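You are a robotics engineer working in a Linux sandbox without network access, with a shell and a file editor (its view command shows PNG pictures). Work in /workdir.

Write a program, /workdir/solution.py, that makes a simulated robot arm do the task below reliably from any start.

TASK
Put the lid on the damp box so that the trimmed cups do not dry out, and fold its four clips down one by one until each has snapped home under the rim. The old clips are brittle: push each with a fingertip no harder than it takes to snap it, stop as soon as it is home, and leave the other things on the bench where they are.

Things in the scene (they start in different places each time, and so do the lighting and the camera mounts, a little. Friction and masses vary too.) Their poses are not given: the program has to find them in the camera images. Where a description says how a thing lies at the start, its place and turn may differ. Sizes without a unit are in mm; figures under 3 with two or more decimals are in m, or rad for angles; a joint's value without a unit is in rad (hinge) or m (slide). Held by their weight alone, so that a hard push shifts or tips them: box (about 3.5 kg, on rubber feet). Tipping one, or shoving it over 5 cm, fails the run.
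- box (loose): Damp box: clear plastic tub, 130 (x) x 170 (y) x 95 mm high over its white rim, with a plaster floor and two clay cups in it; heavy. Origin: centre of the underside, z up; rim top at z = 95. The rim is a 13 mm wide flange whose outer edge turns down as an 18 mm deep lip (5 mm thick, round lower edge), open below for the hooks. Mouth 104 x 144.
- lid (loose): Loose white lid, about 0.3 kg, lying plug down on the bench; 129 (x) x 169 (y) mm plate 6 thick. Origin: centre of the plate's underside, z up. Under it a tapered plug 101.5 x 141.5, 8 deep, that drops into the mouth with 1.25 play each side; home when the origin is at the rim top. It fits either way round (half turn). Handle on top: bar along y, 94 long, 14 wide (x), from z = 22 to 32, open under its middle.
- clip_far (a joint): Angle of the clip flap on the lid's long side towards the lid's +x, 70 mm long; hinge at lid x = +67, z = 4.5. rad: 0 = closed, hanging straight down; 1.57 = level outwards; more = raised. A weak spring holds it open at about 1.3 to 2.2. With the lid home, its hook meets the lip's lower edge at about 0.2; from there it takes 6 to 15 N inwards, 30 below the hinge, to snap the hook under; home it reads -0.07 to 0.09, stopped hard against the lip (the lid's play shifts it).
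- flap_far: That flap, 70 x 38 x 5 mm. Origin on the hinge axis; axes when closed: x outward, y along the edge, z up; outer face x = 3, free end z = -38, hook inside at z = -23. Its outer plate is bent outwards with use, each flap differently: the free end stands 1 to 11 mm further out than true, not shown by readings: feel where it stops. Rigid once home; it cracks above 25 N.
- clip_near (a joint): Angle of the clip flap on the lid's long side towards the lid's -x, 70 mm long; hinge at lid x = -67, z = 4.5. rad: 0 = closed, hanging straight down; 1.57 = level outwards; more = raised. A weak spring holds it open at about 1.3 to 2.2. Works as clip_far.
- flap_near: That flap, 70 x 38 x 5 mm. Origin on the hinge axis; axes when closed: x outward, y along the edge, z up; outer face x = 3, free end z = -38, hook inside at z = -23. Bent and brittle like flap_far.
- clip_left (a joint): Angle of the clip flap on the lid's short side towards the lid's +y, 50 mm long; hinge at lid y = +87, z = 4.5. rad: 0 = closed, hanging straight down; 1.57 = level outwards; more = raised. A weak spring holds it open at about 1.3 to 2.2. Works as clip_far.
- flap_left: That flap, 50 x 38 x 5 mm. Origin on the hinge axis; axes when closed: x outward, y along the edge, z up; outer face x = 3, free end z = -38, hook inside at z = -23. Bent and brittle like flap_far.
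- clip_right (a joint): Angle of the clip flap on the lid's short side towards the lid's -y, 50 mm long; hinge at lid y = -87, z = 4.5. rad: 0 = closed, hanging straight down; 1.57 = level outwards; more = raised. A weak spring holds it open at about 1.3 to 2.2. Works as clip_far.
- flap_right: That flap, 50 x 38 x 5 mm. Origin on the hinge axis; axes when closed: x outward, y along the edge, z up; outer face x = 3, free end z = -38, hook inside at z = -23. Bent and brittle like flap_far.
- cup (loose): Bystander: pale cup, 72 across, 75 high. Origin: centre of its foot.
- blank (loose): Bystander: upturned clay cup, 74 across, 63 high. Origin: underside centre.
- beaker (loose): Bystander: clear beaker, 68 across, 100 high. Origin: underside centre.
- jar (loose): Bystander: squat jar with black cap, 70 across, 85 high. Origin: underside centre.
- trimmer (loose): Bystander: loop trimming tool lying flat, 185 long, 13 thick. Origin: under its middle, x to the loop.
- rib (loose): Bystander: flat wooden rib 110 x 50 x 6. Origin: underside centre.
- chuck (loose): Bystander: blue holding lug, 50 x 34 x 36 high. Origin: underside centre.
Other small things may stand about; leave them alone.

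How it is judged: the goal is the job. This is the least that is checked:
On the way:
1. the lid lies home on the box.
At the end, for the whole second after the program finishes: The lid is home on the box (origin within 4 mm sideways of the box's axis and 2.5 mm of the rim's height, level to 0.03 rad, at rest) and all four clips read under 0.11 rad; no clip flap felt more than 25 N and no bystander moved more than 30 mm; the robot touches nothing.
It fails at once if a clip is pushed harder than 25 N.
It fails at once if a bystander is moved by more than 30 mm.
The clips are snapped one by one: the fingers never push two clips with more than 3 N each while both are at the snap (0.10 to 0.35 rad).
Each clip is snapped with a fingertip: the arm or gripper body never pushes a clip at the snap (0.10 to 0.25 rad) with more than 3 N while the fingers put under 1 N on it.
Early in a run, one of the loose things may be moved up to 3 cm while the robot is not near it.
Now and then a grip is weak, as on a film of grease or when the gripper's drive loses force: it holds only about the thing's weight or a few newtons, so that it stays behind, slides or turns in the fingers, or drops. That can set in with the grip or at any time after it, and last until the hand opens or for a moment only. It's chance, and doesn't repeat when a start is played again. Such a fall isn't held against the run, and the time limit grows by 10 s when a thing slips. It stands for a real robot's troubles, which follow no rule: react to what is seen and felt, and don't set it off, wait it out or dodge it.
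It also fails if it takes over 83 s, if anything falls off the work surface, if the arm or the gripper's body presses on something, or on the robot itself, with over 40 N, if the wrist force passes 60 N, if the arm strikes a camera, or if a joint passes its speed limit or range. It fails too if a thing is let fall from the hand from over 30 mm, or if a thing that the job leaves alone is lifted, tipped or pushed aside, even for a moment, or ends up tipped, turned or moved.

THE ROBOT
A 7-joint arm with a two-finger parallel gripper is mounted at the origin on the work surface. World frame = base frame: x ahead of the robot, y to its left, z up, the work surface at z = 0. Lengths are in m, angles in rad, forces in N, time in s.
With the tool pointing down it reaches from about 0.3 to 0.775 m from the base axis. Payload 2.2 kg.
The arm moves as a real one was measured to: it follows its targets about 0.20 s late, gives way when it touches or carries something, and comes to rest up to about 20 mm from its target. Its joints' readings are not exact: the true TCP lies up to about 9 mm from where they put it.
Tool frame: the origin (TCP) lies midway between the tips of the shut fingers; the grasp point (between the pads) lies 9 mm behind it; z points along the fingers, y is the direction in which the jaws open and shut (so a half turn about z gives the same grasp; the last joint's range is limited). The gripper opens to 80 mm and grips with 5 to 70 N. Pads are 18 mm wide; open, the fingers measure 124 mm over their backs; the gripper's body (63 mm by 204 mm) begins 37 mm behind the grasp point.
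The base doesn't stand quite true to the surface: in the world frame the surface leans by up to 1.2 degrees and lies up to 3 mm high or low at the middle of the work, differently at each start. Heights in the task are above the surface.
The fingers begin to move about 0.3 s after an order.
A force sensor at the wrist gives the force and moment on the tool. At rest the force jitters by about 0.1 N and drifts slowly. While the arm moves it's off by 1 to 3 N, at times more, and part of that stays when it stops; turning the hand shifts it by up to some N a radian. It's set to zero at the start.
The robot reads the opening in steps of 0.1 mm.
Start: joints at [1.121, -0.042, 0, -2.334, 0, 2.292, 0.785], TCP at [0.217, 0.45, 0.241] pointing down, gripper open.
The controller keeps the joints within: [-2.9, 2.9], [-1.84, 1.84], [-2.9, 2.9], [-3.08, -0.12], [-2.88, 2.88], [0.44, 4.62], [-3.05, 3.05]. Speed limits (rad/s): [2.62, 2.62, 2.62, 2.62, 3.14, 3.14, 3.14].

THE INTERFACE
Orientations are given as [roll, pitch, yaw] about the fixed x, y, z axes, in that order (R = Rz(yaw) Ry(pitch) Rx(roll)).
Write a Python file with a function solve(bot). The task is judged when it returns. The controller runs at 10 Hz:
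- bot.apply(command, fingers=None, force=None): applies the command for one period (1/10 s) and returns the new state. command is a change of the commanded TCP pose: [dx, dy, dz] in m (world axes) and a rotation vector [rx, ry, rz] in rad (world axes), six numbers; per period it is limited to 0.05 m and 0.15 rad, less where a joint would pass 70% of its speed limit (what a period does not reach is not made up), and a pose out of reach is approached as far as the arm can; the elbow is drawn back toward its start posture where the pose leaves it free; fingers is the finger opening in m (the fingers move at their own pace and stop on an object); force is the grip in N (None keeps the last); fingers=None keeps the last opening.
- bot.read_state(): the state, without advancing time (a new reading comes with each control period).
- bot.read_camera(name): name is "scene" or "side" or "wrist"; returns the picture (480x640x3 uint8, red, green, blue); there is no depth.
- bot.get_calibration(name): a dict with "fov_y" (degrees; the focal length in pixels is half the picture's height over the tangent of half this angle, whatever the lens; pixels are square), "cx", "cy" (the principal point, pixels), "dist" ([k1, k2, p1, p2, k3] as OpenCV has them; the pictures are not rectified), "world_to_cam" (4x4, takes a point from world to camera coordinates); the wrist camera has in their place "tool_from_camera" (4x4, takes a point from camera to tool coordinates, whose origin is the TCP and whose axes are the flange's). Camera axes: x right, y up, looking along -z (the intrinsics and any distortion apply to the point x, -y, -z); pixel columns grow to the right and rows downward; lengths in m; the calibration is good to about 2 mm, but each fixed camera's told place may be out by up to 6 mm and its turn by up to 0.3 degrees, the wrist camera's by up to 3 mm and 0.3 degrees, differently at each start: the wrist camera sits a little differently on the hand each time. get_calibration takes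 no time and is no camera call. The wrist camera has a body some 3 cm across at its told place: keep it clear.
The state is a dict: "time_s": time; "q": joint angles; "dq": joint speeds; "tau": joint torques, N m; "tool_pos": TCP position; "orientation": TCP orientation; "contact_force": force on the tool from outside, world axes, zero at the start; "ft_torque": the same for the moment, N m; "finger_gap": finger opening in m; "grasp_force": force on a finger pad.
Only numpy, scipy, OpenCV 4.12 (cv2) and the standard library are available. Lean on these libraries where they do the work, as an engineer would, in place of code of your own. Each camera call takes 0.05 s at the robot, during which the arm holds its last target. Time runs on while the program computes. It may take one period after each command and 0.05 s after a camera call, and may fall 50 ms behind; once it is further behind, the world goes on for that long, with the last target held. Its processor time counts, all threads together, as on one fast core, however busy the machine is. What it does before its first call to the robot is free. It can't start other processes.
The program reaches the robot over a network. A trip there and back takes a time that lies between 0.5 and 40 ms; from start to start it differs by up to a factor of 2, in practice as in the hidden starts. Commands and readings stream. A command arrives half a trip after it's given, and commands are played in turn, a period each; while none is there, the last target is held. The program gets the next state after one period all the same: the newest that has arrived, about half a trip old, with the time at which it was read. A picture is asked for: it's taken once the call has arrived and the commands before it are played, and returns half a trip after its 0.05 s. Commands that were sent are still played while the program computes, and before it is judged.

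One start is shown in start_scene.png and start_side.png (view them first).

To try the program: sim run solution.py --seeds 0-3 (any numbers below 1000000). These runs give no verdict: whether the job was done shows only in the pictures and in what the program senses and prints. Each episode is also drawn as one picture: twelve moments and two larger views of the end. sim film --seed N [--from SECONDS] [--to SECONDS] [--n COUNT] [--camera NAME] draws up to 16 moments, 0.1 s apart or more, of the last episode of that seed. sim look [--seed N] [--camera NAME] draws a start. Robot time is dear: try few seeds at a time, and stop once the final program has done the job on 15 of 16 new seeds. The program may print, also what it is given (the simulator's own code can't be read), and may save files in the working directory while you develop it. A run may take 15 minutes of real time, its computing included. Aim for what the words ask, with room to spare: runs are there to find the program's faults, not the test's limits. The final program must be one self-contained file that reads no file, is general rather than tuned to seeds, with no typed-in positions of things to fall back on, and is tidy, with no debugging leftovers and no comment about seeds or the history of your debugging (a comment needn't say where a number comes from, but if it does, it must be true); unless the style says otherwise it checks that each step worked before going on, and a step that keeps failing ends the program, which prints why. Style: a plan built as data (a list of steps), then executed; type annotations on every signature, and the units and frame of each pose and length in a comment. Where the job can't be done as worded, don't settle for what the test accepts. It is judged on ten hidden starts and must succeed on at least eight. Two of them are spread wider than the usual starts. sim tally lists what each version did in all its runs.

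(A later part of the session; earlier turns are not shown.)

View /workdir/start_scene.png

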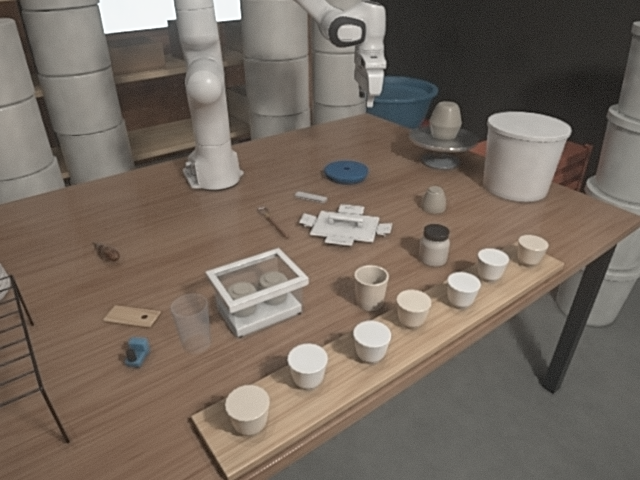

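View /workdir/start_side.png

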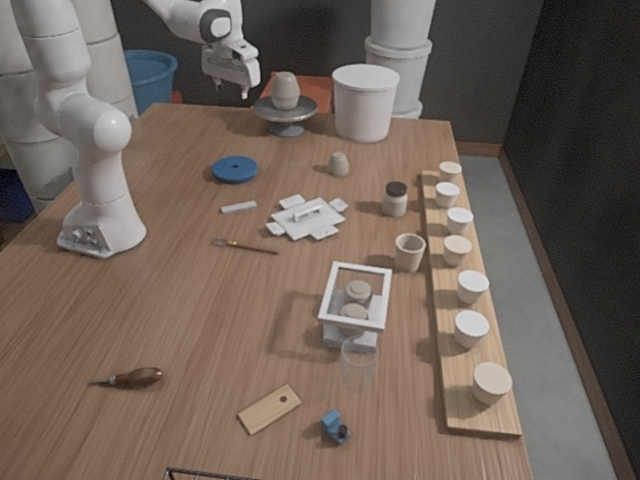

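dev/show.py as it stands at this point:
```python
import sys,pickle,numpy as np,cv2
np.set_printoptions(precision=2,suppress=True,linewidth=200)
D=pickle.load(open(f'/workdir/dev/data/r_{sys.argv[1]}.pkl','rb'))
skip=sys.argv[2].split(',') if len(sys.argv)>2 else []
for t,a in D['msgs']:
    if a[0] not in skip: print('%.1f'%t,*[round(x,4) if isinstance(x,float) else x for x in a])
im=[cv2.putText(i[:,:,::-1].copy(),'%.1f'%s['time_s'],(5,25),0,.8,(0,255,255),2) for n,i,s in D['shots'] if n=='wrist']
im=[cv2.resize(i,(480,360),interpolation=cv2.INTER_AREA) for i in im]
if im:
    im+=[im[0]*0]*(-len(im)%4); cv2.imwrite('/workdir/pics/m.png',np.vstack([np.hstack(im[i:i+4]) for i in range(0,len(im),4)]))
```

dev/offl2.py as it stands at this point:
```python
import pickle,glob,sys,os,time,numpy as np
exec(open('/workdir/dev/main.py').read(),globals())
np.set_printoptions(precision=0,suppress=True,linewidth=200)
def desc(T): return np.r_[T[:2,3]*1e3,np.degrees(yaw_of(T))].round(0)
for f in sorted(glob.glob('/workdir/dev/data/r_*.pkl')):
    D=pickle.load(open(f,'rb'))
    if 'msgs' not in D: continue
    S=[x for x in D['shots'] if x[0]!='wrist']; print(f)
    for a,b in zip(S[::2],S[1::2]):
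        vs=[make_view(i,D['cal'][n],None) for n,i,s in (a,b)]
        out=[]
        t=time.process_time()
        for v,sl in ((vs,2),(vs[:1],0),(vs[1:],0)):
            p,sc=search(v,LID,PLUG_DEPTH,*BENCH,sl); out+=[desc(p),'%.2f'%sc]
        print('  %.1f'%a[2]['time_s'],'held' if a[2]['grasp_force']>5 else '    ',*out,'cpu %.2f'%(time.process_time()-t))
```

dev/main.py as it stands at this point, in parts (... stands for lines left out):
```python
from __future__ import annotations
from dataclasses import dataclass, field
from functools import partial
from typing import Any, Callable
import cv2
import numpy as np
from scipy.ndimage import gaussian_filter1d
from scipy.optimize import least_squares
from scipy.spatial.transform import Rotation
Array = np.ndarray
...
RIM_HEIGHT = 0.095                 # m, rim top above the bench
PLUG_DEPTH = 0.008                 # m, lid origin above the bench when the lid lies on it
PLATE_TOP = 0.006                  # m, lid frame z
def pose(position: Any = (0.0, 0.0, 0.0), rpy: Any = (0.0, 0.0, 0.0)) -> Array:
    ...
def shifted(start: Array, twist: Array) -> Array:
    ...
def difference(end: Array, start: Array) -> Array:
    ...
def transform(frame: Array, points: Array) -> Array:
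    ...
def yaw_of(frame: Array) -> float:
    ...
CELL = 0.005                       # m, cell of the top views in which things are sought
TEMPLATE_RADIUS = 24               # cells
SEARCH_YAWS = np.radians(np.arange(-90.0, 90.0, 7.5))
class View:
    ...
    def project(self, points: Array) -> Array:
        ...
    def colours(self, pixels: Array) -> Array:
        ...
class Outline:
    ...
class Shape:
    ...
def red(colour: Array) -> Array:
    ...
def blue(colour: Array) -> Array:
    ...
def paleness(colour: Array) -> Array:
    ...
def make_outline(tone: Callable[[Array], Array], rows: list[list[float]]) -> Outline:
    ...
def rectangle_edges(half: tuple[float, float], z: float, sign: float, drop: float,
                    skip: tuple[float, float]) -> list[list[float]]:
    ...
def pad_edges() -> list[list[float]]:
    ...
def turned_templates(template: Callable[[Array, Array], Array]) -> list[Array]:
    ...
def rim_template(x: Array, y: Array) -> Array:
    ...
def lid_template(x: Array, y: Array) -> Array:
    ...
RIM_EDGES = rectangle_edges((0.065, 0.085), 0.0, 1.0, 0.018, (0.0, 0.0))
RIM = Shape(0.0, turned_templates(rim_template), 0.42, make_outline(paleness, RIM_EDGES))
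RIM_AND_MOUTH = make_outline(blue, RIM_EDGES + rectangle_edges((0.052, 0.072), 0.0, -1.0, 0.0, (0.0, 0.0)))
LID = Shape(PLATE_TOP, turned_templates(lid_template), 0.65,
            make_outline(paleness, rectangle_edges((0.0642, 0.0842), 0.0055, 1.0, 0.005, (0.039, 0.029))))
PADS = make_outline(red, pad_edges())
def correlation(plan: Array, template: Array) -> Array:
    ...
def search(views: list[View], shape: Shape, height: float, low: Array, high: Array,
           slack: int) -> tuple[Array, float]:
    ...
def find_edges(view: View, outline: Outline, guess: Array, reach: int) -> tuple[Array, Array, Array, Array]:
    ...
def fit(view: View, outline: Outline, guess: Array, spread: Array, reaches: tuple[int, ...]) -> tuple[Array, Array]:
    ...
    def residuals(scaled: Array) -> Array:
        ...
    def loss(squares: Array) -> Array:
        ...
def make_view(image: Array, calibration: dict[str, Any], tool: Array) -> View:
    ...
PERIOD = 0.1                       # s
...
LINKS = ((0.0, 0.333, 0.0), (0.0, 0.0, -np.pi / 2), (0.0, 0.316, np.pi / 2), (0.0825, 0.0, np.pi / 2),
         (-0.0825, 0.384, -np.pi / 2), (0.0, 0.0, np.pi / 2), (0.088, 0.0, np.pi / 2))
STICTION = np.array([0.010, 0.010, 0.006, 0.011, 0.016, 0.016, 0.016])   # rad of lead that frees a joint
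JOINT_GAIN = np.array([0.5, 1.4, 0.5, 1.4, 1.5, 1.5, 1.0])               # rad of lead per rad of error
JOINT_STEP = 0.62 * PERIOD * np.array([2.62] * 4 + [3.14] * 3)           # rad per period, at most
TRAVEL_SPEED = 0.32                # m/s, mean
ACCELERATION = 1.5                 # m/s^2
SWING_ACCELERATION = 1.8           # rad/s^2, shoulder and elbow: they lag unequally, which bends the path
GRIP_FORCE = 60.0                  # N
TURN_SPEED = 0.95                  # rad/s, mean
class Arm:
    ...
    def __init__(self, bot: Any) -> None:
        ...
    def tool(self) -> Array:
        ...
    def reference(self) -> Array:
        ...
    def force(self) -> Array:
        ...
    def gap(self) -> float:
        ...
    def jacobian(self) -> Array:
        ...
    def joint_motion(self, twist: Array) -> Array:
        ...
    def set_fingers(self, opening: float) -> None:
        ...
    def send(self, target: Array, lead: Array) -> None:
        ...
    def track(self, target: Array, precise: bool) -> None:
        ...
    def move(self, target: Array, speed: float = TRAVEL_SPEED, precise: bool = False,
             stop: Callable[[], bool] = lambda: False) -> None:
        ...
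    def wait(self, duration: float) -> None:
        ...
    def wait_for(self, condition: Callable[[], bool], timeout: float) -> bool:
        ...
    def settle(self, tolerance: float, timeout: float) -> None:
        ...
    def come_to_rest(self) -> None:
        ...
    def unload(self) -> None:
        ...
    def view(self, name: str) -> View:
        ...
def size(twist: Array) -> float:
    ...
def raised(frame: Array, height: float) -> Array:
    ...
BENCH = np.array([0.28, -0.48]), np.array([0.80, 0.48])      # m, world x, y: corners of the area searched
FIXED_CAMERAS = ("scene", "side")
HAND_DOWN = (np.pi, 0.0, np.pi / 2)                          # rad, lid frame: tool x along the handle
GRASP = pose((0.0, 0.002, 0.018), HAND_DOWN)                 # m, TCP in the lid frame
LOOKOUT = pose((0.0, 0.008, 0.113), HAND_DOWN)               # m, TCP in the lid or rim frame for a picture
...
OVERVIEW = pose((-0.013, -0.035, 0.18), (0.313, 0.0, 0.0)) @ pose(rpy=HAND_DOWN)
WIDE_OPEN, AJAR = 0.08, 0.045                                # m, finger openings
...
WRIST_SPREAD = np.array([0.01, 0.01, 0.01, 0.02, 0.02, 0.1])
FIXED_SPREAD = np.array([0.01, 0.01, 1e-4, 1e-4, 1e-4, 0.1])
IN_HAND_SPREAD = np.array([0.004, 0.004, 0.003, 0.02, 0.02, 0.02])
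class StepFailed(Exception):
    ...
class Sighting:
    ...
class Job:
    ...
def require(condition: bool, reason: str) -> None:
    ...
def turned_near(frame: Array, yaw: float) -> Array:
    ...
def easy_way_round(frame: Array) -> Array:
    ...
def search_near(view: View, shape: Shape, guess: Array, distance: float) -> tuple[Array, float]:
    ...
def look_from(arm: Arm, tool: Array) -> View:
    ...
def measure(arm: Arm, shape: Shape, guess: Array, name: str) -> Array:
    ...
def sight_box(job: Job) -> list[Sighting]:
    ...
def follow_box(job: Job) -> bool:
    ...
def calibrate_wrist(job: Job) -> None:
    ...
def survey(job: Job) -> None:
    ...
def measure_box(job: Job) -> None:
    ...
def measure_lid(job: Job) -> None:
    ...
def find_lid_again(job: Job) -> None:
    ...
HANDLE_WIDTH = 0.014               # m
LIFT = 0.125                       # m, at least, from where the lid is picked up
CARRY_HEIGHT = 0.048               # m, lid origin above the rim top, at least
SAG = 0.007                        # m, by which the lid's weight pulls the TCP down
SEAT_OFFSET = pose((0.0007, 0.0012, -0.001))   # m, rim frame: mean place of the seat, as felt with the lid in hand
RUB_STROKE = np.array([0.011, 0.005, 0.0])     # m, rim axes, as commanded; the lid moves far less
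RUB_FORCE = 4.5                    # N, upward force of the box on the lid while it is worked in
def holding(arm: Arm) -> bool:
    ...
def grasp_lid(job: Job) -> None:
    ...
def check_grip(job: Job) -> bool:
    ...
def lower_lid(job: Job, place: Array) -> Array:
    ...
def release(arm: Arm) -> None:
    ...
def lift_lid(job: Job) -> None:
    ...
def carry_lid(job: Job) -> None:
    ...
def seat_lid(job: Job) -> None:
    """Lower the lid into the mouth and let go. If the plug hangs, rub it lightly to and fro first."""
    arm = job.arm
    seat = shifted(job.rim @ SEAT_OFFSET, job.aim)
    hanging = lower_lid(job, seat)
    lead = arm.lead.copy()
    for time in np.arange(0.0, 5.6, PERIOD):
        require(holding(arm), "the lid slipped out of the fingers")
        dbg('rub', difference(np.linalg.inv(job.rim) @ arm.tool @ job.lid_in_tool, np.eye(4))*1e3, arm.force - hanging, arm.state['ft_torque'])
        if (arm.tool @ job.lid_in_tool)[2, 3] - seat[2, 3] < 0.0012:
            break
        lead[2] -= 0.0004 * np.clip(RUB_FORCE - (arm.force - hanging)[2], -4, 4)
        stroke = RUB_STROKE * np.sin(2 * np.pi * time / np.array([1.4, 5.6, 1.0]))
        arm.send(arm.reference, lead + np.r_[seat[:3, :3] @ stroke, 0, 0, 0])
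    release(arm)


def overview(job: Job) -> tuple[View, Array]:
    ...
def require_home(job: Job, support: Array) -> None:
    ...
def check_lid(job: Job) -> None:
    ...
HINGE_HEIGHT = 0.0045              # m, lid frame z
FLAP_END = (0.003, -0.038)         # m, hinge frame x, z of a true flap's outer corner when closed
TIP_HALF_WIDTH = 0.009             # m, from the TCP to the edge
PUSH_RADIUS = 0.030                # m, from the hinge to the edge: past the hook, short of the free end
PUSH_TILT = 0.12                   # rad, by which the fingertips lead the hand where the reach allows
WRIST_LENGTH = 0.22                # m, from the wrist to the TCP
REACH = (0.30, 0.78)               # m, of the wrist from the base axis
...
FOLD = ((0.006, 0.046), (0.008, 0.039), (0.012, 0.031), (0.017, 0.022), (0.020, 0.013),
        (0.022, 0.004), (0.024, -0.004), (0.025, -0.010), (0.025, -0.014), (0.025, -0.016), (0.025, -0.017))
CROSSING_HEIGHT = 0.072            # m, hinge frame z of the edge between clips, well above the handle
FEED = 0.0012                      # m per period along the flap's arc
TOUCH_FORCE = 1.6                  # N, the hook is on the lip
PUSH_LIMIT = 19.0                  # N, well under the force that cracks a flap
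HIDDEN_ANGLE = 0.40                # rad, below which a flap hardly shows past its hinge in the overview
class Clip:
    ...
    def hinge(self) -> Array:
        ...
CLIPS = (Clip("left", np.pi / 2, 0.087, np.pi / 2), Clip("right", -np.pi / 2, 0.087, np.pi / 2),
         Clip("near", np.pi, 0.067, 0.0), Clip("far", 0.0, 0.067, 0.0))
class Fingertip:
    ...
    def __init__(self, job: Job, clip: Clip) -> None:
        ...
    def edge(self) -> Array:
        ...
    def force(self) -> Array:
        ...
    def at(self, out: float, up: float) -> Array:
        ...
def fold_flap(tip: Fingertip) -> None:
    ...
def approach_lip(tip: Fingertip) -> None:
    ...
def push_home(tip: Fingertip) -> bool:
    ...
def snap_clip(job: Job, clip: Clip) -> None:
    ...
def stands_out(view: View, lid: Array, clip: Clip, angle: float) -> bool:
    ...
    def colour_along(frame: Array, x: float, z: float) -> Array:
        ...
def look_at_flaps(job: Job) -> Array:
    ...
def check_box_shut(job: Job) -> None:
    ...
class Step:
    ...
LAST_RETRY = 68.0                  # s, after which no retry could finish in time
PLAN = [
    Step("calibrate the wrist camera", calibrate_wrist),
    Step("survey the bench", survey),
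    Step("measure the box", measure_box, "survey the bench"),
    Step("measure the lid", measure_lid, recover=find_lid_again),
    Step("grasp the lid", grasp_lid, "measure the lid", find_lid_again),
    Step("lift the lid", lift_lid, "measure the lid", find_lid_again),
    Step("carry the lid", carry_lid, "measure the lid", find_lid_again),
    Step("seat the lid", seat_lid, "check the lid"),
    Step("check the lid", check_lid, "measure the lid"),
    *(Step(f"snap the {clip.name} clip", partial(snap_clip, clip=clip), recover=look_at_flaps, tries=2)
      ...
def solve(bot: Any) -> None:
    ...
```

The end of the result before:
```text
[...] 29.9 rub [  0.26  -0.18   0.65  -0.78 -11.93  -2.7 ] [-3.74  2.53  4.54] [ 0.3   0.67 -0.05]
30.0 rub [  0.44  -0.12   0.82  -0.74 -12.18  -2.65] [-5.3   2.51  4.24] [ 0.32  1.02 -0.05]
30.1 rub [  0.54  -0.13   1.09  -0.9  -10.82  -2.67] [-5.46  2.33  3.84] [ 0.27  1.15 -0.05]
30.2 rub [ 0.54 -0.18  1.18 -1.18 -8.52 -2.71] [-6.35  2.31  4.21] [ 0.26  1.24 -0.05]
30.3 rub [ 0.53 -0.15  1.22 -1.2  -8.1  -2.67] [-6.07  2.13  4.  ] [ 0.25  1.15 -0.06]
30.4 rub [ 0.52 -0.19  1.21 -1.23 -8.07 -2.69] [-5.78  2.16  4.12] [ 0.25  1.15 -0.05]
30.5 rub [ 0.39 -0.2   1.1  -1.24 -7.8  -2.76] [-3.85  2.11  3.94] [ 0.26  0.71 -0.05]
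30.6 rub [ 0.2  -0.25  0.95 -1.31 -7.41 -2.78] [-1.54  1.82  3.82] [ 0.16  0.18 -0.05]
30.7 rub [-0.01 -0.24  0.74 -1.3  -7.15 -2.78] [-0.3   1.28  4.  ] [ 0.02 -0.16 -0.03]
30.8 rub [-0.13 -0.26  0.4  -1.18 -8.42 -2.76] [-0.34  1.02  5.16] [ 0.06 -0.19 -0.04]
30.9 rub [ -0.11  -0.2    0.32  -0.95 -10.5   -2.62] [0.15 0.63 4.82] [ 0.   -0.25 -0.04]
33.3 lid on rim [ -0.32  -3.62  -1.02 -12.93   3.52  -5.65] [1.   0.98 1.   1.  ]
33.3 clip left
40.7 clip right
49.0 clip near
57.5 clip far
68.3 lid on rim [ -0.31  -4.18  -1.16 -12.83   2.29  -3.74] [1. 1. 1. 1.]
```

```bash
cd /workdir && python3 - <<'E'
import pickle,glob,numpy as np
np.set_printoptions(precision=1,suppress=True,linewidth=250)
for f in sorted(glob.glob('dev/data/r_*.pkl')):
    D=pickle.load(open(f,'rb'))
    if 'msgs' not in D: continue
    R=np.array([a[1][2] for t,a in D['msgs'] if a[0]=='rub'])
    print(f[-10:],R[::2],[a[1] for t,a in D['msgs'] if a[0]=='lid on rim'][:1])
E
```

```text
311648.pkl [-0.3] [array([-2.3, -1.8, -1.6,  7. ,  0.3,  4.8])]
317404.pkl [-1.] [array([ 0.4, -1.1, -0.3, -2.3,  0.8, -1.6])]
322163.pkl [36.6 34.7 34.1 34.6  1.5  1.3  1.5  1.5  1.4  1.   0.5  0.5  0.7  1.2  1.4  1.2  0.9  0.4  0.4  0.6  1.2  1.4  1.2  0.8  0.3  0.3  0.6  1.1  1.2  1.1  0.7  0.3] [array([-1. ,  1.5,  2.5, 36.8, -4.7,  0.7])]
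324034.pkl [ 2.3  2.   2.   0.5 -1.6 -1.6 -1.5 -1.4 -1.4 -1.5 -1.6 -1.6] [array([  0.9,  -0.1,  -1.2,  -6.1,  -3.2, -10.4])]
324541.pkl [-1.3 -1.2 -1.2 -1.3 -1.3 -1.3 -1.3 -1.2 -1.2 -1.3 -1.3] [array([ 1.1, -1. , -0.7, -8.5, -2.9, -0. ])]
331476.pkl [ 2.3  2.2  2.2  2.2  2.4  2.4  2.6  1.5 -0.7 -0.9 -0.9 -0.9] [array([-1.7, -3.3, -2.5, -9.6,  4.1, -4.9])]
339095.pkl [-0.9] [array([-3.4, -2.5, -1.7, -2.8,  5.8, -5.9])]
339560.pkl [-7.6 -7.6 -7.6 -8.2 -8.6 -8.6 -8.4 -7.9 -8.  -8.2 -8.5 -8.6] [array([ 1.3, -2.4, -0.5,  1.9,  0.8, -4.1])]
342881.pkl [-0.9] [array([-2. , -3.1, -2.2,  8. ,  7.3,  0.3])]
345085.pkl [ 4.1  4.   4.1  4.1  4.1  3.7  3.2  4.   4.1  4.2  4.3  4.3  4.1  4.   4.   3.5  2.  -0.3] [array([-2.7, -1.3, -0.3, -0.6,  7.7, -0.6])]
347480.pkl [-1.2] [array([ 0.2, -1.6, -1.5, 13.7,  4.5,  0.9])]
354686.pkl [-1.5] [array([ -0.8,  -2. ,  -2.1, -14.6,   0.5,  -3.9])]
```

```bash
cd /workdir && python3 - <<'E'
s=open('dev/main.py').read()
def rep(a,b):
    global s
    assert s.count(a)==1,(a,s.count(a)); s=s.replace(a,b)
rep("- seat[2, 3] < 0.0012:","- seat[2, 3] < min(0.0012 + 0.0005 * time, 0.002):")
open('dev/main.py','w').write(s)
E
cat dev/main.py dev/rec.py > dev/try.py; cat >> dev/try.py <<'E'
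_ph=push_home; _n=[0]
def push_home(tip):
    _n[0]+=1
    if _n[0] in (2,3): return True
    return _ph(tip)
E
sim run dev/try.py --seeds 18 | tee dev/last.txt; k=$(awk '$1=="key"{print $2}' dev/last.txt); python3 dev/sum.py $k;  python3 dev/show.py $k push,near,fold,sight,settle,seat
```

View /workdir/pics/m.png

```text
seed 18: ran (68.63 s, 1.72 s of it while the program computed)
  peaks (forces smoothed over 0.04 s; joint_speed as a share of its limit): {'wrist_N': 19.79, 'joint_speed': 0.5}
  printed:
    The box has been moved.
    54.7 s: could not snap the far clip: no snap was felt.
    58.0 s: could not check the shut box: sprung back: right.
    67.3 s: could not check the shut box: sprung back: near.
    Giving up.
    key 316691 t 67.2333
seed 18 drawn, picture: /workdir/pics/film_35_18.png
1 run
== 316691 rim [array([700.9, -73.1, 105.5,  -0.6,  -1.6, -14.2])]
  rub n 1 first [ 0.7  1.4 -1.3] last [ 0.7  1.4 -1.3]
  3.7 follow [ 16.6  -1.3   0.    0.   -0.  -10.9] 0.8810606060606061 0.8436363636363636
  22.7 lid on rim [-0.8 -2.5 -2.4  8.2  6.5 -0.8] [1. 1. 1. 1.]
  left  foldx 25 touch [ 17.3  -2.  -23.7] stop [ 12.   -2.2 -27.3] travel 6.5 peak 5.1 end 5.3 minFz 1.6 n 11 jump 3.5
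  [left 0.49 0.63]  [right 0.51 0.99]  [near 0.62 0.96]  [far 0.40 0.65]  [left 0.49 0.64]  [right 0.51 0.99]  [near 0.62 0.97]  [far 0.40 0.66]  58.0 lid on rim [ -1.8  -1.5  -2.3 -18.4   1.   -8.6] [1.  1.  0.8 1. ]
  far   foldx 25 touch [  8.7  -0.6 -29.6] stop [  3.8  -0.8 -30.6] travel 4.8 peak 18.1 end 19.5 minFz -1.0 n 27 jump 1.5
  [left 0.49 0.63]  [right 0.40 0.66]  [near 0.62 0.99]  [far 0.40 0.68]  67.2 lid on rim [-2.  -1.7 -2.3 -4.3 -1.  -9.5] [1. 1. 1. 1.]
  right foldx 23 touch [ 12.5  -0.7 -27. ] stop [  6.1  -0.4 -30.2] travel 7.1 peak 6.1 end 7.5 minFz 0.3 n 15 jump 3.4
0.0 pads [-1.63  0.2  -1.9 ] [1.  0.8 1.  1.  1.  0.5]
0.0 survey [685. -55.  95.   0.   0. -15.] 0.6517 [510. 160.   8.   0.   0. -90.] 0.8535
3.7 look box 0.6216 [0.77 1.   1.   0.92] [701.  -72.9 105.2  -0.3  -1.3 -14.1]
3.7 follow [ 16.63  -1.26   0.     0.    -0.   -10.87] 0.8811 0.8436
5.6 look box 0.8263 [0.98 1.   1.   1.  ] [700.9 -73.1 105.5  -0.6  -1.6 -14.2]
5.6 follow [ 0.01 -0.04  0.    0.    0.    0.12] 0.8436 0.8223
9.4 look lid 0.8442 [0.88 1.   1.   1.  ] [510.6 144.6  13.1  -1.6   0.3  88.1]
12.0 grasp 0.0135 60.0001 [ 0.31 -0.83  0.43]
13.8 in hand [ -0.8  -0.3  18.7 179.9   0.4  90.3] [-1.03  0.03 -1.02  3.98  1.39  2.81] [0.55 0.33 0.84 0.  ] [ 0.3  -1.31 -3.54] 0.0135 60.0001
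13.8 follow [-0.05  0.05 -0.   -0.   -0.    0.71] 0.8436 0.8268
17.0 in hand [ -1.1  -0.1  18.7 179.9   0.1  90.2] [ 0.19 -0.34  0.02  1.14  4.47  0.96] [0.55 0.36 1.   0.  ] [ 0.11 -0.48 -3.25] 0.0135 59.9999
20.3 rub [ 0.75  1.37 -1.32  1.27  2.08  0.5 ] [-1.44  0.15  4.14] [0.03 0.4  0.03]
22.7 lid on rim [-0.75 -2.54 -2.36  8.16  6.46 -0.8 ] [1. 1. 1. 1.]
22.7 clip left
29.8 clip right
36.8 clip near
44.1 clip far
57.5 flaps left 0.4879 [203.05 198.05 195.8 ] [126.25 101.09  77.09]
57.5 flaps right 0.5116 [203.9  198.97 196.9 ] [156.66 151.66 149.6 ]
57.5 flaps near 0.6201 [200.33 195.63 193.33] [89.64 85.49 83.48]
57.5 flaps far 0.4 [205.86 200.86 198.27] [125.66 101.61  78.86]
58.0 flaps left 0.4879 [203.75 199.   196.47] [127.16 102.16  78.97]
58.0 flaps right 0.5116 [204.49 199.44 197.21] [167.09 162.09 159.34]
58.0 flaps near 0.6201 [200.43 196.02 193.43] [96.61 93.55 90.75]
58.0 flaps far 0.4 [206.05 201.38 198.75] [130.59 106.19  83.69]
58.0 lid on rim [ -1.77  -1.51  -2.34 -18.44   1.01  -8.59] [1.   1.   0.75 1.  ]
58.0 clip right
67.2 flaps left 0.4879 [203.17 198.47 196.17] [122.6   98.04  75.07]
67.2 flaps right 0.4 [205.84 201.   198.84] [139.42 113.72  88.72]
67.2 flaps near 0.6201 [202.08 197.66 195.  ] [136.89 132.43 130.43]
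67.2 flaps far 0.4 [207.72 202.9  200.34] [128.11 104.67  83.67]
67.2 lid on rim [-2.02 -1.65 -2.25 -4.34 -0.96 -9.46] [1.   1.   0.97 1.  ]
```

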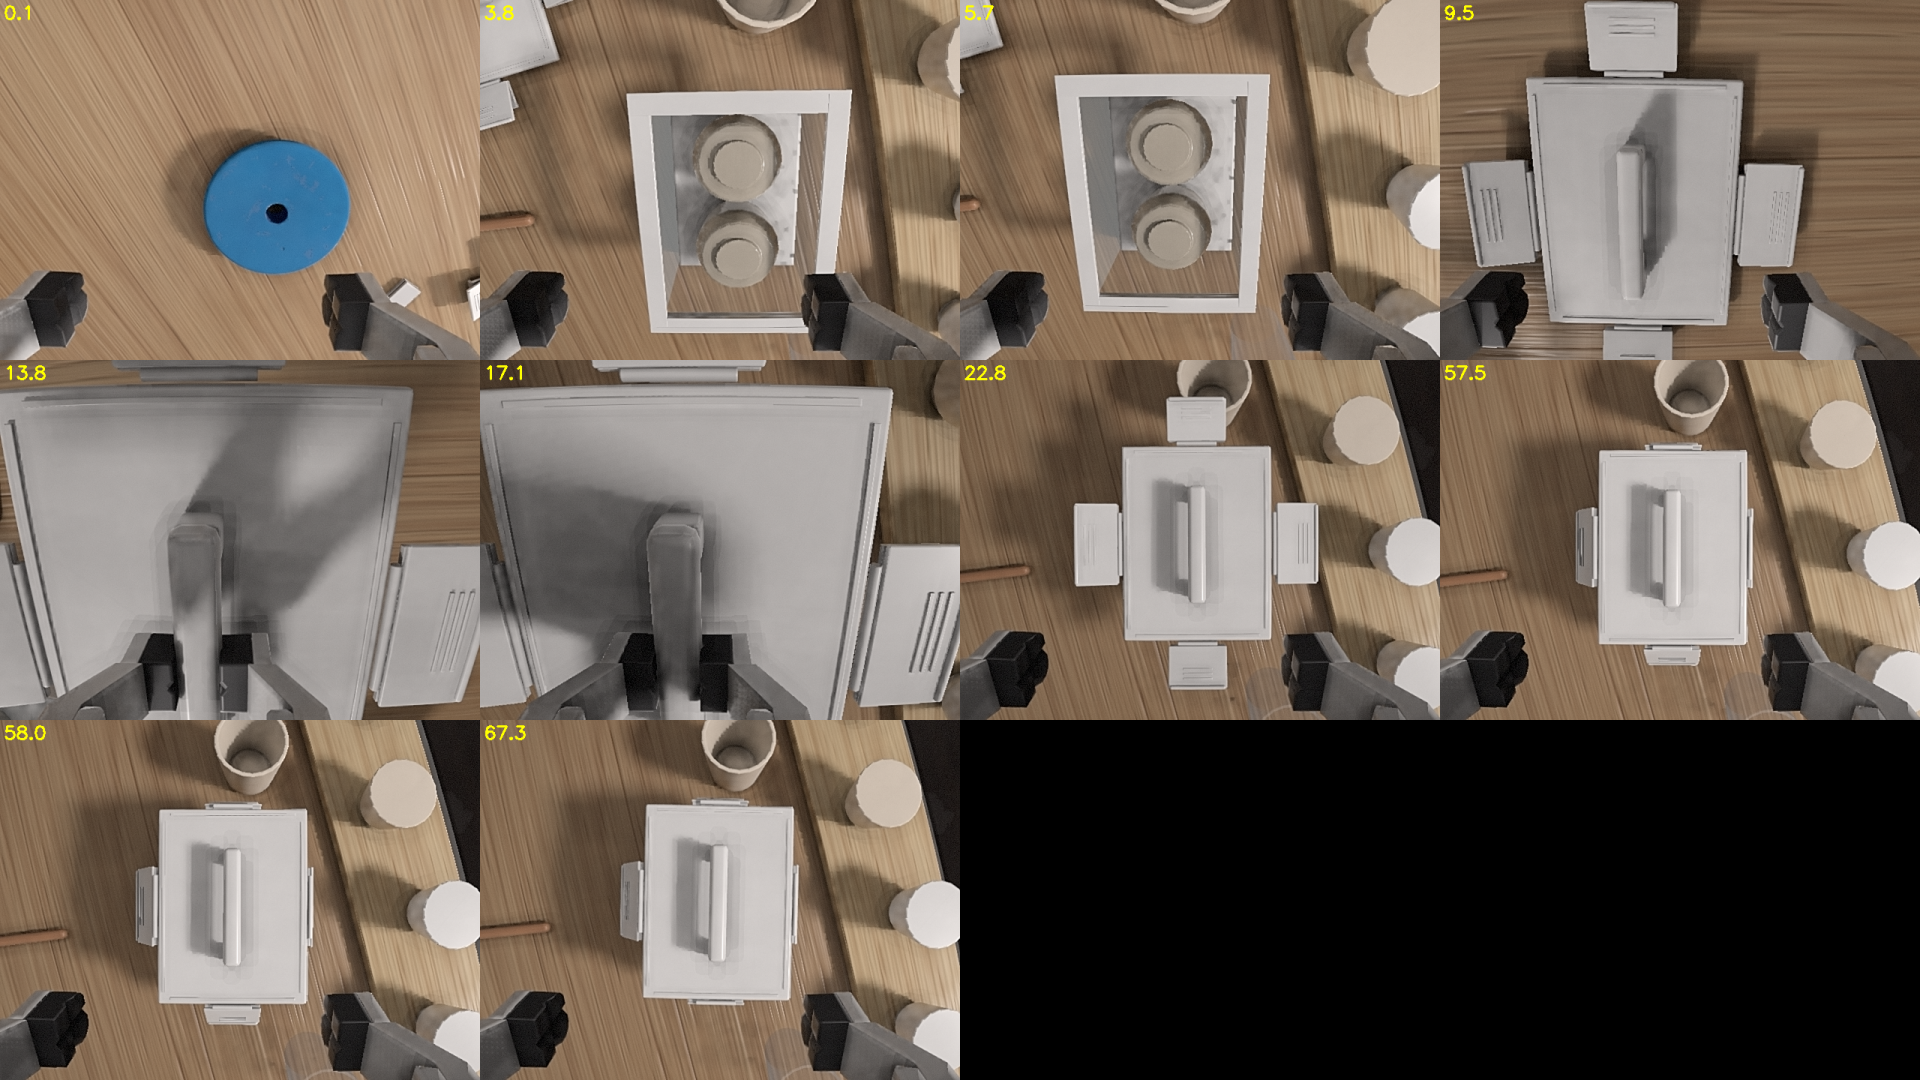

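```bash
cd /workdir && python3 dev/show.py 316691 sight,seat | awk '$1>44 && $1<56'; python3 - <<'E'
import pickle,numpy as np
np.set_printoptions(precision=3,suppress=True,linewidth=250)
D=pickle.load(open('/workdir/dev/data/r_316691.pkl','rb'))
for c,k,s in D['log']:
    if 50<s['time_s']<53.6: print('%.1f'%s['time_s'],np.array(s['q']),np.array(c)*1e3,s['orientation'])
E
```

```text
44.1 clip far
46.9 settle 6 [-3.2  -0.46 -3.35  5.03  6.83  2.17]
47.0 fold [ 8.95  1.21 48.82] [-0.02  0.11 -0.01]
47.1 fold [ 8.3   1.09 46.72] [0.16 0.39 0.95]
47.2 fold [ 8.57  1.06 39.15] [ 0.   -0.34  0.89]
47.3 fold [10.78  1.13 27.2 ] [-0.75  0.38  0.32]
47.4 fold [13.87  1.22 14.43] [-0.27  0.08 -0.05]
47.5 fold [16.4   1.21  3.07] [-0.29  0.01 -0.24]
47.6 fold [18.32  1.39 -6.12] [-0.13 -0.14  0.15]
47.7 fold [ 20.34   1.59 -12.52] [-0.22  0.42 -0.52]
47.8 fold [ 22.58   1.93 -14.54] [-0.01  0.44 -0.44]
47.9 fold [ 24.89   2.25 -13.14] [ 0.06 -0.4   0.22]
48.4 settle 4 [ 0.27 -1.93  1.67 -8.59 -1.85  2.14]
48.5 near [ 23.93   1.7  -19.59] [ 0.1   0.05 -0.17]
48.6 near [ 24.16   1.66 -19.26] [ 0.25  0.07 -0.46]
48.7 near [ 24.69   1.68 -18.51] [ 0.32  0.16 -0.05]
48.8 near [ 24.87   1.63 -18.27] [ 0.1  -0.16 -0.31]
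48.9 near [ 24.89   1.61 -18.26] [ 0.18 -0.14 -0.43]
49.0 near [ 24.56   1.57 -18.43] [ 0.35 -0.23 -0.18]
49.1 near [ 23.79   1.45 -18.91] [ 0.46 -0.27 -0.23]
49.2 near [ 23.48   1.39 -19.36] [ 0.62 -0.03  0.03]
49.3 near [ 22.17   1.21 -20.39] [ 0.73 -0.08 -0.18]
49.4 near [ 19.89   0.88 -22.09] [0.3  0.2  0.03]
49.5 near [ 17.84   0.62 -23.89] [ 0.63  0.4  -0.03]
49.6 near [ 16.8    0.47 -24.84] [0.39 0.12 0.11]
49.7 near [ 16.74   0.47 -24.87] [0.29 0.   0.07]
49.8 near [ 16.74   0.46 -24.88] [0.28 0.02 0.02]
49.9 near [ 16.68   0.41 -24.97] [0.28 0.16 0.14]
50.0 near [ 15.69   0.32 -25.58] [ 0.68  0.79 -0.29]
50.1 near [ 13.62   0.01 -26.7 ] [ 0.48  0.58 -0.05]
50.2 near [ 11.66  -0.27 -28.02] [ 0.56  0.36 -0.1 ]
50.3 near [ 10.49  -0.45 -28.88] [ 0.28  0.33 -0.21]
50.4 near [ 10.12  -0.49 -29.14] [ 0.29  0.44 -0.1 ]
50.5 near [  9.26  -0.6  -29.52] [1.36 0.34 0.4 ]
50.6 near [  8.69  -0.65 -29.63] [2.93 0.78 0.14]
50.6 push [  8.69  -0.65 -29.63] [2.93 0.78 0.14] F 3.0 T 2.8 s 8.56 False
50.7 push [  8.24  -0.65 -29.81] [3.87 0.98 0.38] F 4.0 T 3.8 s 8.09 False
50.8 push [  8.11  -0.66 -29.83] [4.42 0.87 0.15] F 4.5 T 4.3 s 7.97 False
50.9 push [  8.1   -0.65 -29.83] [ 4.    0.9  -0.07] F 4.1 T 3.8 s 7.96 False
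51.0 push [  8.11  -0.67 -29.83] [4.09 0.68 0.12] F 4.1 T 4.0 s 7.97 False
51.1 push [  8.04  -0.63 -29.88] [4.48 0.61 0.78] F 4.6 T 4.5 s 7.89 False
51.2 push [  7.66  -0.67 -29.99] [5.13 1.06 0.18] F 5.2 T 5.0 s 7.50 False
51.3 push [  7.07  -0.67 -30.14] [ 6.3   1.07 -0.24] F 6.4 T 6.1 s 6.91 False
51.4 push [  6.37  -0.65 -30.33] [ 6.9   1.09 -0.68] F 7.0 T 6.6 s 6.21 False
51.5 push [  5.56  -0.67 -30.58] [ 7.02  1.15 -0.38] F 7.1 T 6.8 s 5.40 False
51.6 push [  4.84  -0.65 -30.69] [ 7.98  1.34 -1.05] F 8.2 T 7.7 s 4.69 False
51.7 push [  4.84  -0.62 -30.7 ] [ 8.82  1.76 -0.94] F 9.0 T 8.6 s 4.69 False
51.8 push [  4.86  -0.61 -30.72] [ 9.99  1.24 -0.98] F 10.1 T 9.7 s 4.70 False
51.9 push [  4.91  -0.64 -30.65] [10.67  1.45 -0.82] F 10.8 T 10.4 s 4.77 False
52.0 push [  4.87  -0.61 -30.68] [11.32  1.48 -0.71] F 11.4 T 11.1 s 4.72 False
52.1 push [  4.89  -0.61 -30.63] [11.82  1.63 -0.57] F 11.9 T 11.6 s 4.75 False
52.2 push [  4.88  -0.6  -30.61] [12.52  1.61 -0.42] F 12.6 T 12.3 s 4.74 False
52.3 push [  4.84  -0.62 -30.59] [13.25  1.58 -0.47] F 13.4 T 13.0 s 4.70 False
52.4 push [  4.75  -0.59 -30.57] [13.56  1.46 -0.57] F 13.6 T 13.3 s 4.62 False
52.5 push [  4.56  -0.68 -30.58] [14.25  1.22 -0.08] F 14.3 T 14.1 s 4.44 False
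52.6 push [  4.1   -0.79 -30.55] [14.05  0.08 -0.3 ] F 14.1 T 13.9 s 4.01 False
52.7 push [  3.61  -0.95 -30.65] [15.68  1.16 -0.19] F 15.7 T 15.5 s 3.52 False
52.8 push [  3.66  -0.97 -30.65] [16.38  1.43 -0.32] F 16.4 T 16.2 s 3.56 False
52.9 push [  3.72  -0.94 -30.61] [17.19  1.77 -0.32] F 17.3 T 17.0 s 3.62 False
53.0 push [  3.77  -0.92 -30.57] [18.03  1.82 -0.7 ] F 18.1 T 17.8 s 3.68 False
53.1 push [  3.79  -0.87 -30.57] [18.6   2.04 -0.25] F 18.7 T 18.4 s 3.70 False
53.2 push [  3.82  -0.85 -30.55] [19.36  2.07 -0.25] F 19.5 T 19.2 s 3.73 False
50.1 [-0.105  1.042 -0.018 -1.065 -0.009  2.196  0.926] [-1.637  0.404 -0.085  1.68   5.923  0.013] [ 3.131 -0.092 -0.249]
50.2 [-0.105  1.042 -0.018 -1.066 -0.009  2.189  0.926] [-0.106  0.336  0.438  1.386 -0.306  0.1  ] [ 3.13  -0.083 -0.249]
50.3 [-0.105  1.042 -0.018 -1.067 -0.009  2.185  0.926] [-0.255  0.366  0.566  1.562  0.481  0.075] [ 3.129 -0.079 -0.249]
50.4 [-0.105  1.042 -0.018 -1.067 -0.009  2.184  0.925] [ 0.262  0.444  1.008  4.022  9.771 -0.183] [ 3.129 -0.077 -0.248]
50.5 [-0.105  1.042 -0.018 -1.067 -0.009  2.18   0.925] [-1.282  0.507  0.223  2.154  4.822 -0.107] [ 3.129 -0.073 -0.248]
50.6 [-0.105  1.042 -0.018 -1.067 -0.009  2.176  0.925] [-3.511  0.667 -0.212  2.066  9.58  -0.448] [ 3.128 -0.07  -0.248]
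50.7 [-0.105  1.042 -0.018 -1.067 -0.009  2.174  0.925] [-1.083  0.269 -0.449 -0.     0.     0.   ] [ 3.128 -0.068 -0.248]
50.8 [-0.105  1.042 -0.018 -1.067 -0.009  2.173  0.925] [-1.09   0.271 -0.429  0.     0.     0.   ] [ 3.128 -0.067 -0.248]
50.9 [-0.105  1.042 -0.018 -1.067 -0.009  2.173  0.925] [-1.08   0.268 -0.464 -0.     0.     0.   ] [ 3.128 -0.067 -0.248]
51.0 [-0.105  1.042 -0.018 -1.067 -0.009  2.173  0.925] [-1.077  0.267 -0.475 -0.     0.     0.   ] [ 3.128 -0.067 -0.248]
51.1 [-0.105  1.042 -0.018 -1.067 -0.009  2.173  0.925] [-1.082  0.269 -0.458 -0.     0.     0.   ] [ 3.128 -0.067 -0.248]
51.2 [-0.105  1.041 -0.018 -1.069 -0.009  2.173  0.925] [-1.101  0.274 -0.392 -0.     0.     0.   ] [ 3.128 -0.066 -0.248]
51.3 [-0.105  1.039 -0.018 -1.072 -0.009  2.173  0.925] [-1.085  0.269 -0.456 -0.     0.     0.   ] [ 3.128 -0.065 -0.248]
51.4 [-0.105  1.038 -0.017 -1.075 -0.009  2.173  0.925] [-0.943  0.233 -0.464 -0.     0.     0.   ] [ 3.128 -0.063 -0.248]
51.5 [-0.105  1.035 -0.017 -1.079 -0.009  2.174  0.925] [-0.965  0.239 -0.496 -0.     0.     0.   ] [ 3.128 -0.062 -0.248]
51.6 [-0.105  1.032 -0.017 -1.085 -0.009  2.176  0.925] [-1.1    0.273 -0.44  -0.     0.     0.   ] [ 3.128 -0.062 -0.248]
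51.7 [-0.105  1.03  -0.017 -1.091 -0.009  2.182  0.925] [-1.096  0.272 -0.489 -0.     0.     0.   ] [ 3.128 -0.064 -0.248]
51.8 [-0.105  1.027 -0.017 -1.096 -0.009  2.189  0.925] [-0.902  0.223 -0.454 -0.     0.     0.   ] [ 3.129 -0.067 -0.248]
51.9 [-0.105  1.025 -0.017 -1.102 -0.009  2.195  0.925] [-0.881  0.218 -0.479 -0.     0.     0.   ] [ 3.129 -0.071 -0.248]
52.0 [-0.105  1.022 -0.017 -1.107 -0.009  2.2    0.925] [-0.988  0.245 -0.498 -0.     0.     0.   ] [ 3.13  -0.073 -0.248]
52.1 [-0.105  1.02  -0.017 -1.113 -0.009  2.206  0.925] [-1.091  0.271 -0.514 -0.     0.     0.   ] [ 3.13  -0.076 -0.248]
52.2 [-0.105  1.017 -0.017 -1.118 -0.009  2.212  0.925] [-1.092  0.271 -0.508 -0.     0.     0.   ] [ 3.131 -0.079 -0.248]
52.3 [-0.105  1.014 -0.017 -1.124 -0.009  2.218  0.925] [-1.093  0.271 -0.504 -0.     0.     0.   ] [ 3.131 -0.082 -0.248]
52.4 [-0.105  1.012 -0.017 -1.13  -0.009  2.224  0.925] [-1.091  0.27  -0.519 -0.     0.     0.   ] [ 3.132 -0.085 -0.247]
52.5 [-0.105  1.009 -0.017 -1.136 -0.009  2.23   0.925] [-1.09   0.27  -0.529 -0.     0.     0.   ] [ 3.132 -0.087 -0.248]
52.6 [-0.105  1.005 -0.017 -1.142 -0.009  2.234  0.925] [-1.102  0.274 -0.468 -0.     0.     0.   ] [ 3.132 -0.089 -0.248]
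52.7 [-0.105  1.002 -0.017 -1.149 -0.009  2.24   0.925] [-1.109  0.276 -0.45  -0.     0.     0.   ] [ 3.133 -0.091 -0.248]
52.8 [-0.105  1.    -0.017 -1.155 -0.009  2.246  0.925] [-1.118  0.278 -0.414 -0.     0.     0.   ] [ 3.133 -0.094 -0.248]
52.9 [-0.105  0.997 -0.017 -1.16  -0.009  2.253  0.925] [-0.733  0.181 -0.385 -0.     0.     0.   ] [ 3.134 -0.098 -0.248]
53.0 [-0.105  0.995 -0.017 -1.165 -0.009  2.259  0.925] [-1.11   0.276 -0.462 -0.     0.     0.   ] [ 3.134 -0.101 -0.248]
53.1 [-0.105  0.993 -0.017 -1.17  -0.009  2.264  0.925] [-1.034  0.256 -0.514 -0.     0.     0.   ] [ 3.135 -0.104 -0.248]
53.2 [-0.105  0.991 -0.017 -1.174 -0.009  2.27   0.925] [-1.107  0.275 -0.483 -0.     0.     0.   ] [ 3.135 -0.107 -0.248]
53.3 [-0.105  0.989 -0.017 -1.179 -0.009  2.276  0.925] [ 29.196  -4.04    6.103 -10.868 -69.125 -13.332] [ 3.136 -0.109 -0.248]
53.4 [-0.105  0.988 -0.017 -1.18  -0.009  2.281  0.925] [ 0.867 -0.149  0.471 -0.214  0.294  0.041] [ 3.136 -0.114 -0.247]
53.5 [-0.105  0.988 -0.017 -1.18  -0.009  2.281  0.925] [ 2.167 -0.373  1.178 -0.534  0.735  0.102] [ 3.136 -0.114 -0.248]
53.6 [-0.105  0.988 -0.017 -1.18  -0.009  2.281  0.925] [ 2.817 -0.485  1.531 -0.695  0.956  0.133] [ 3.136 -0.115 -0.248]
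```

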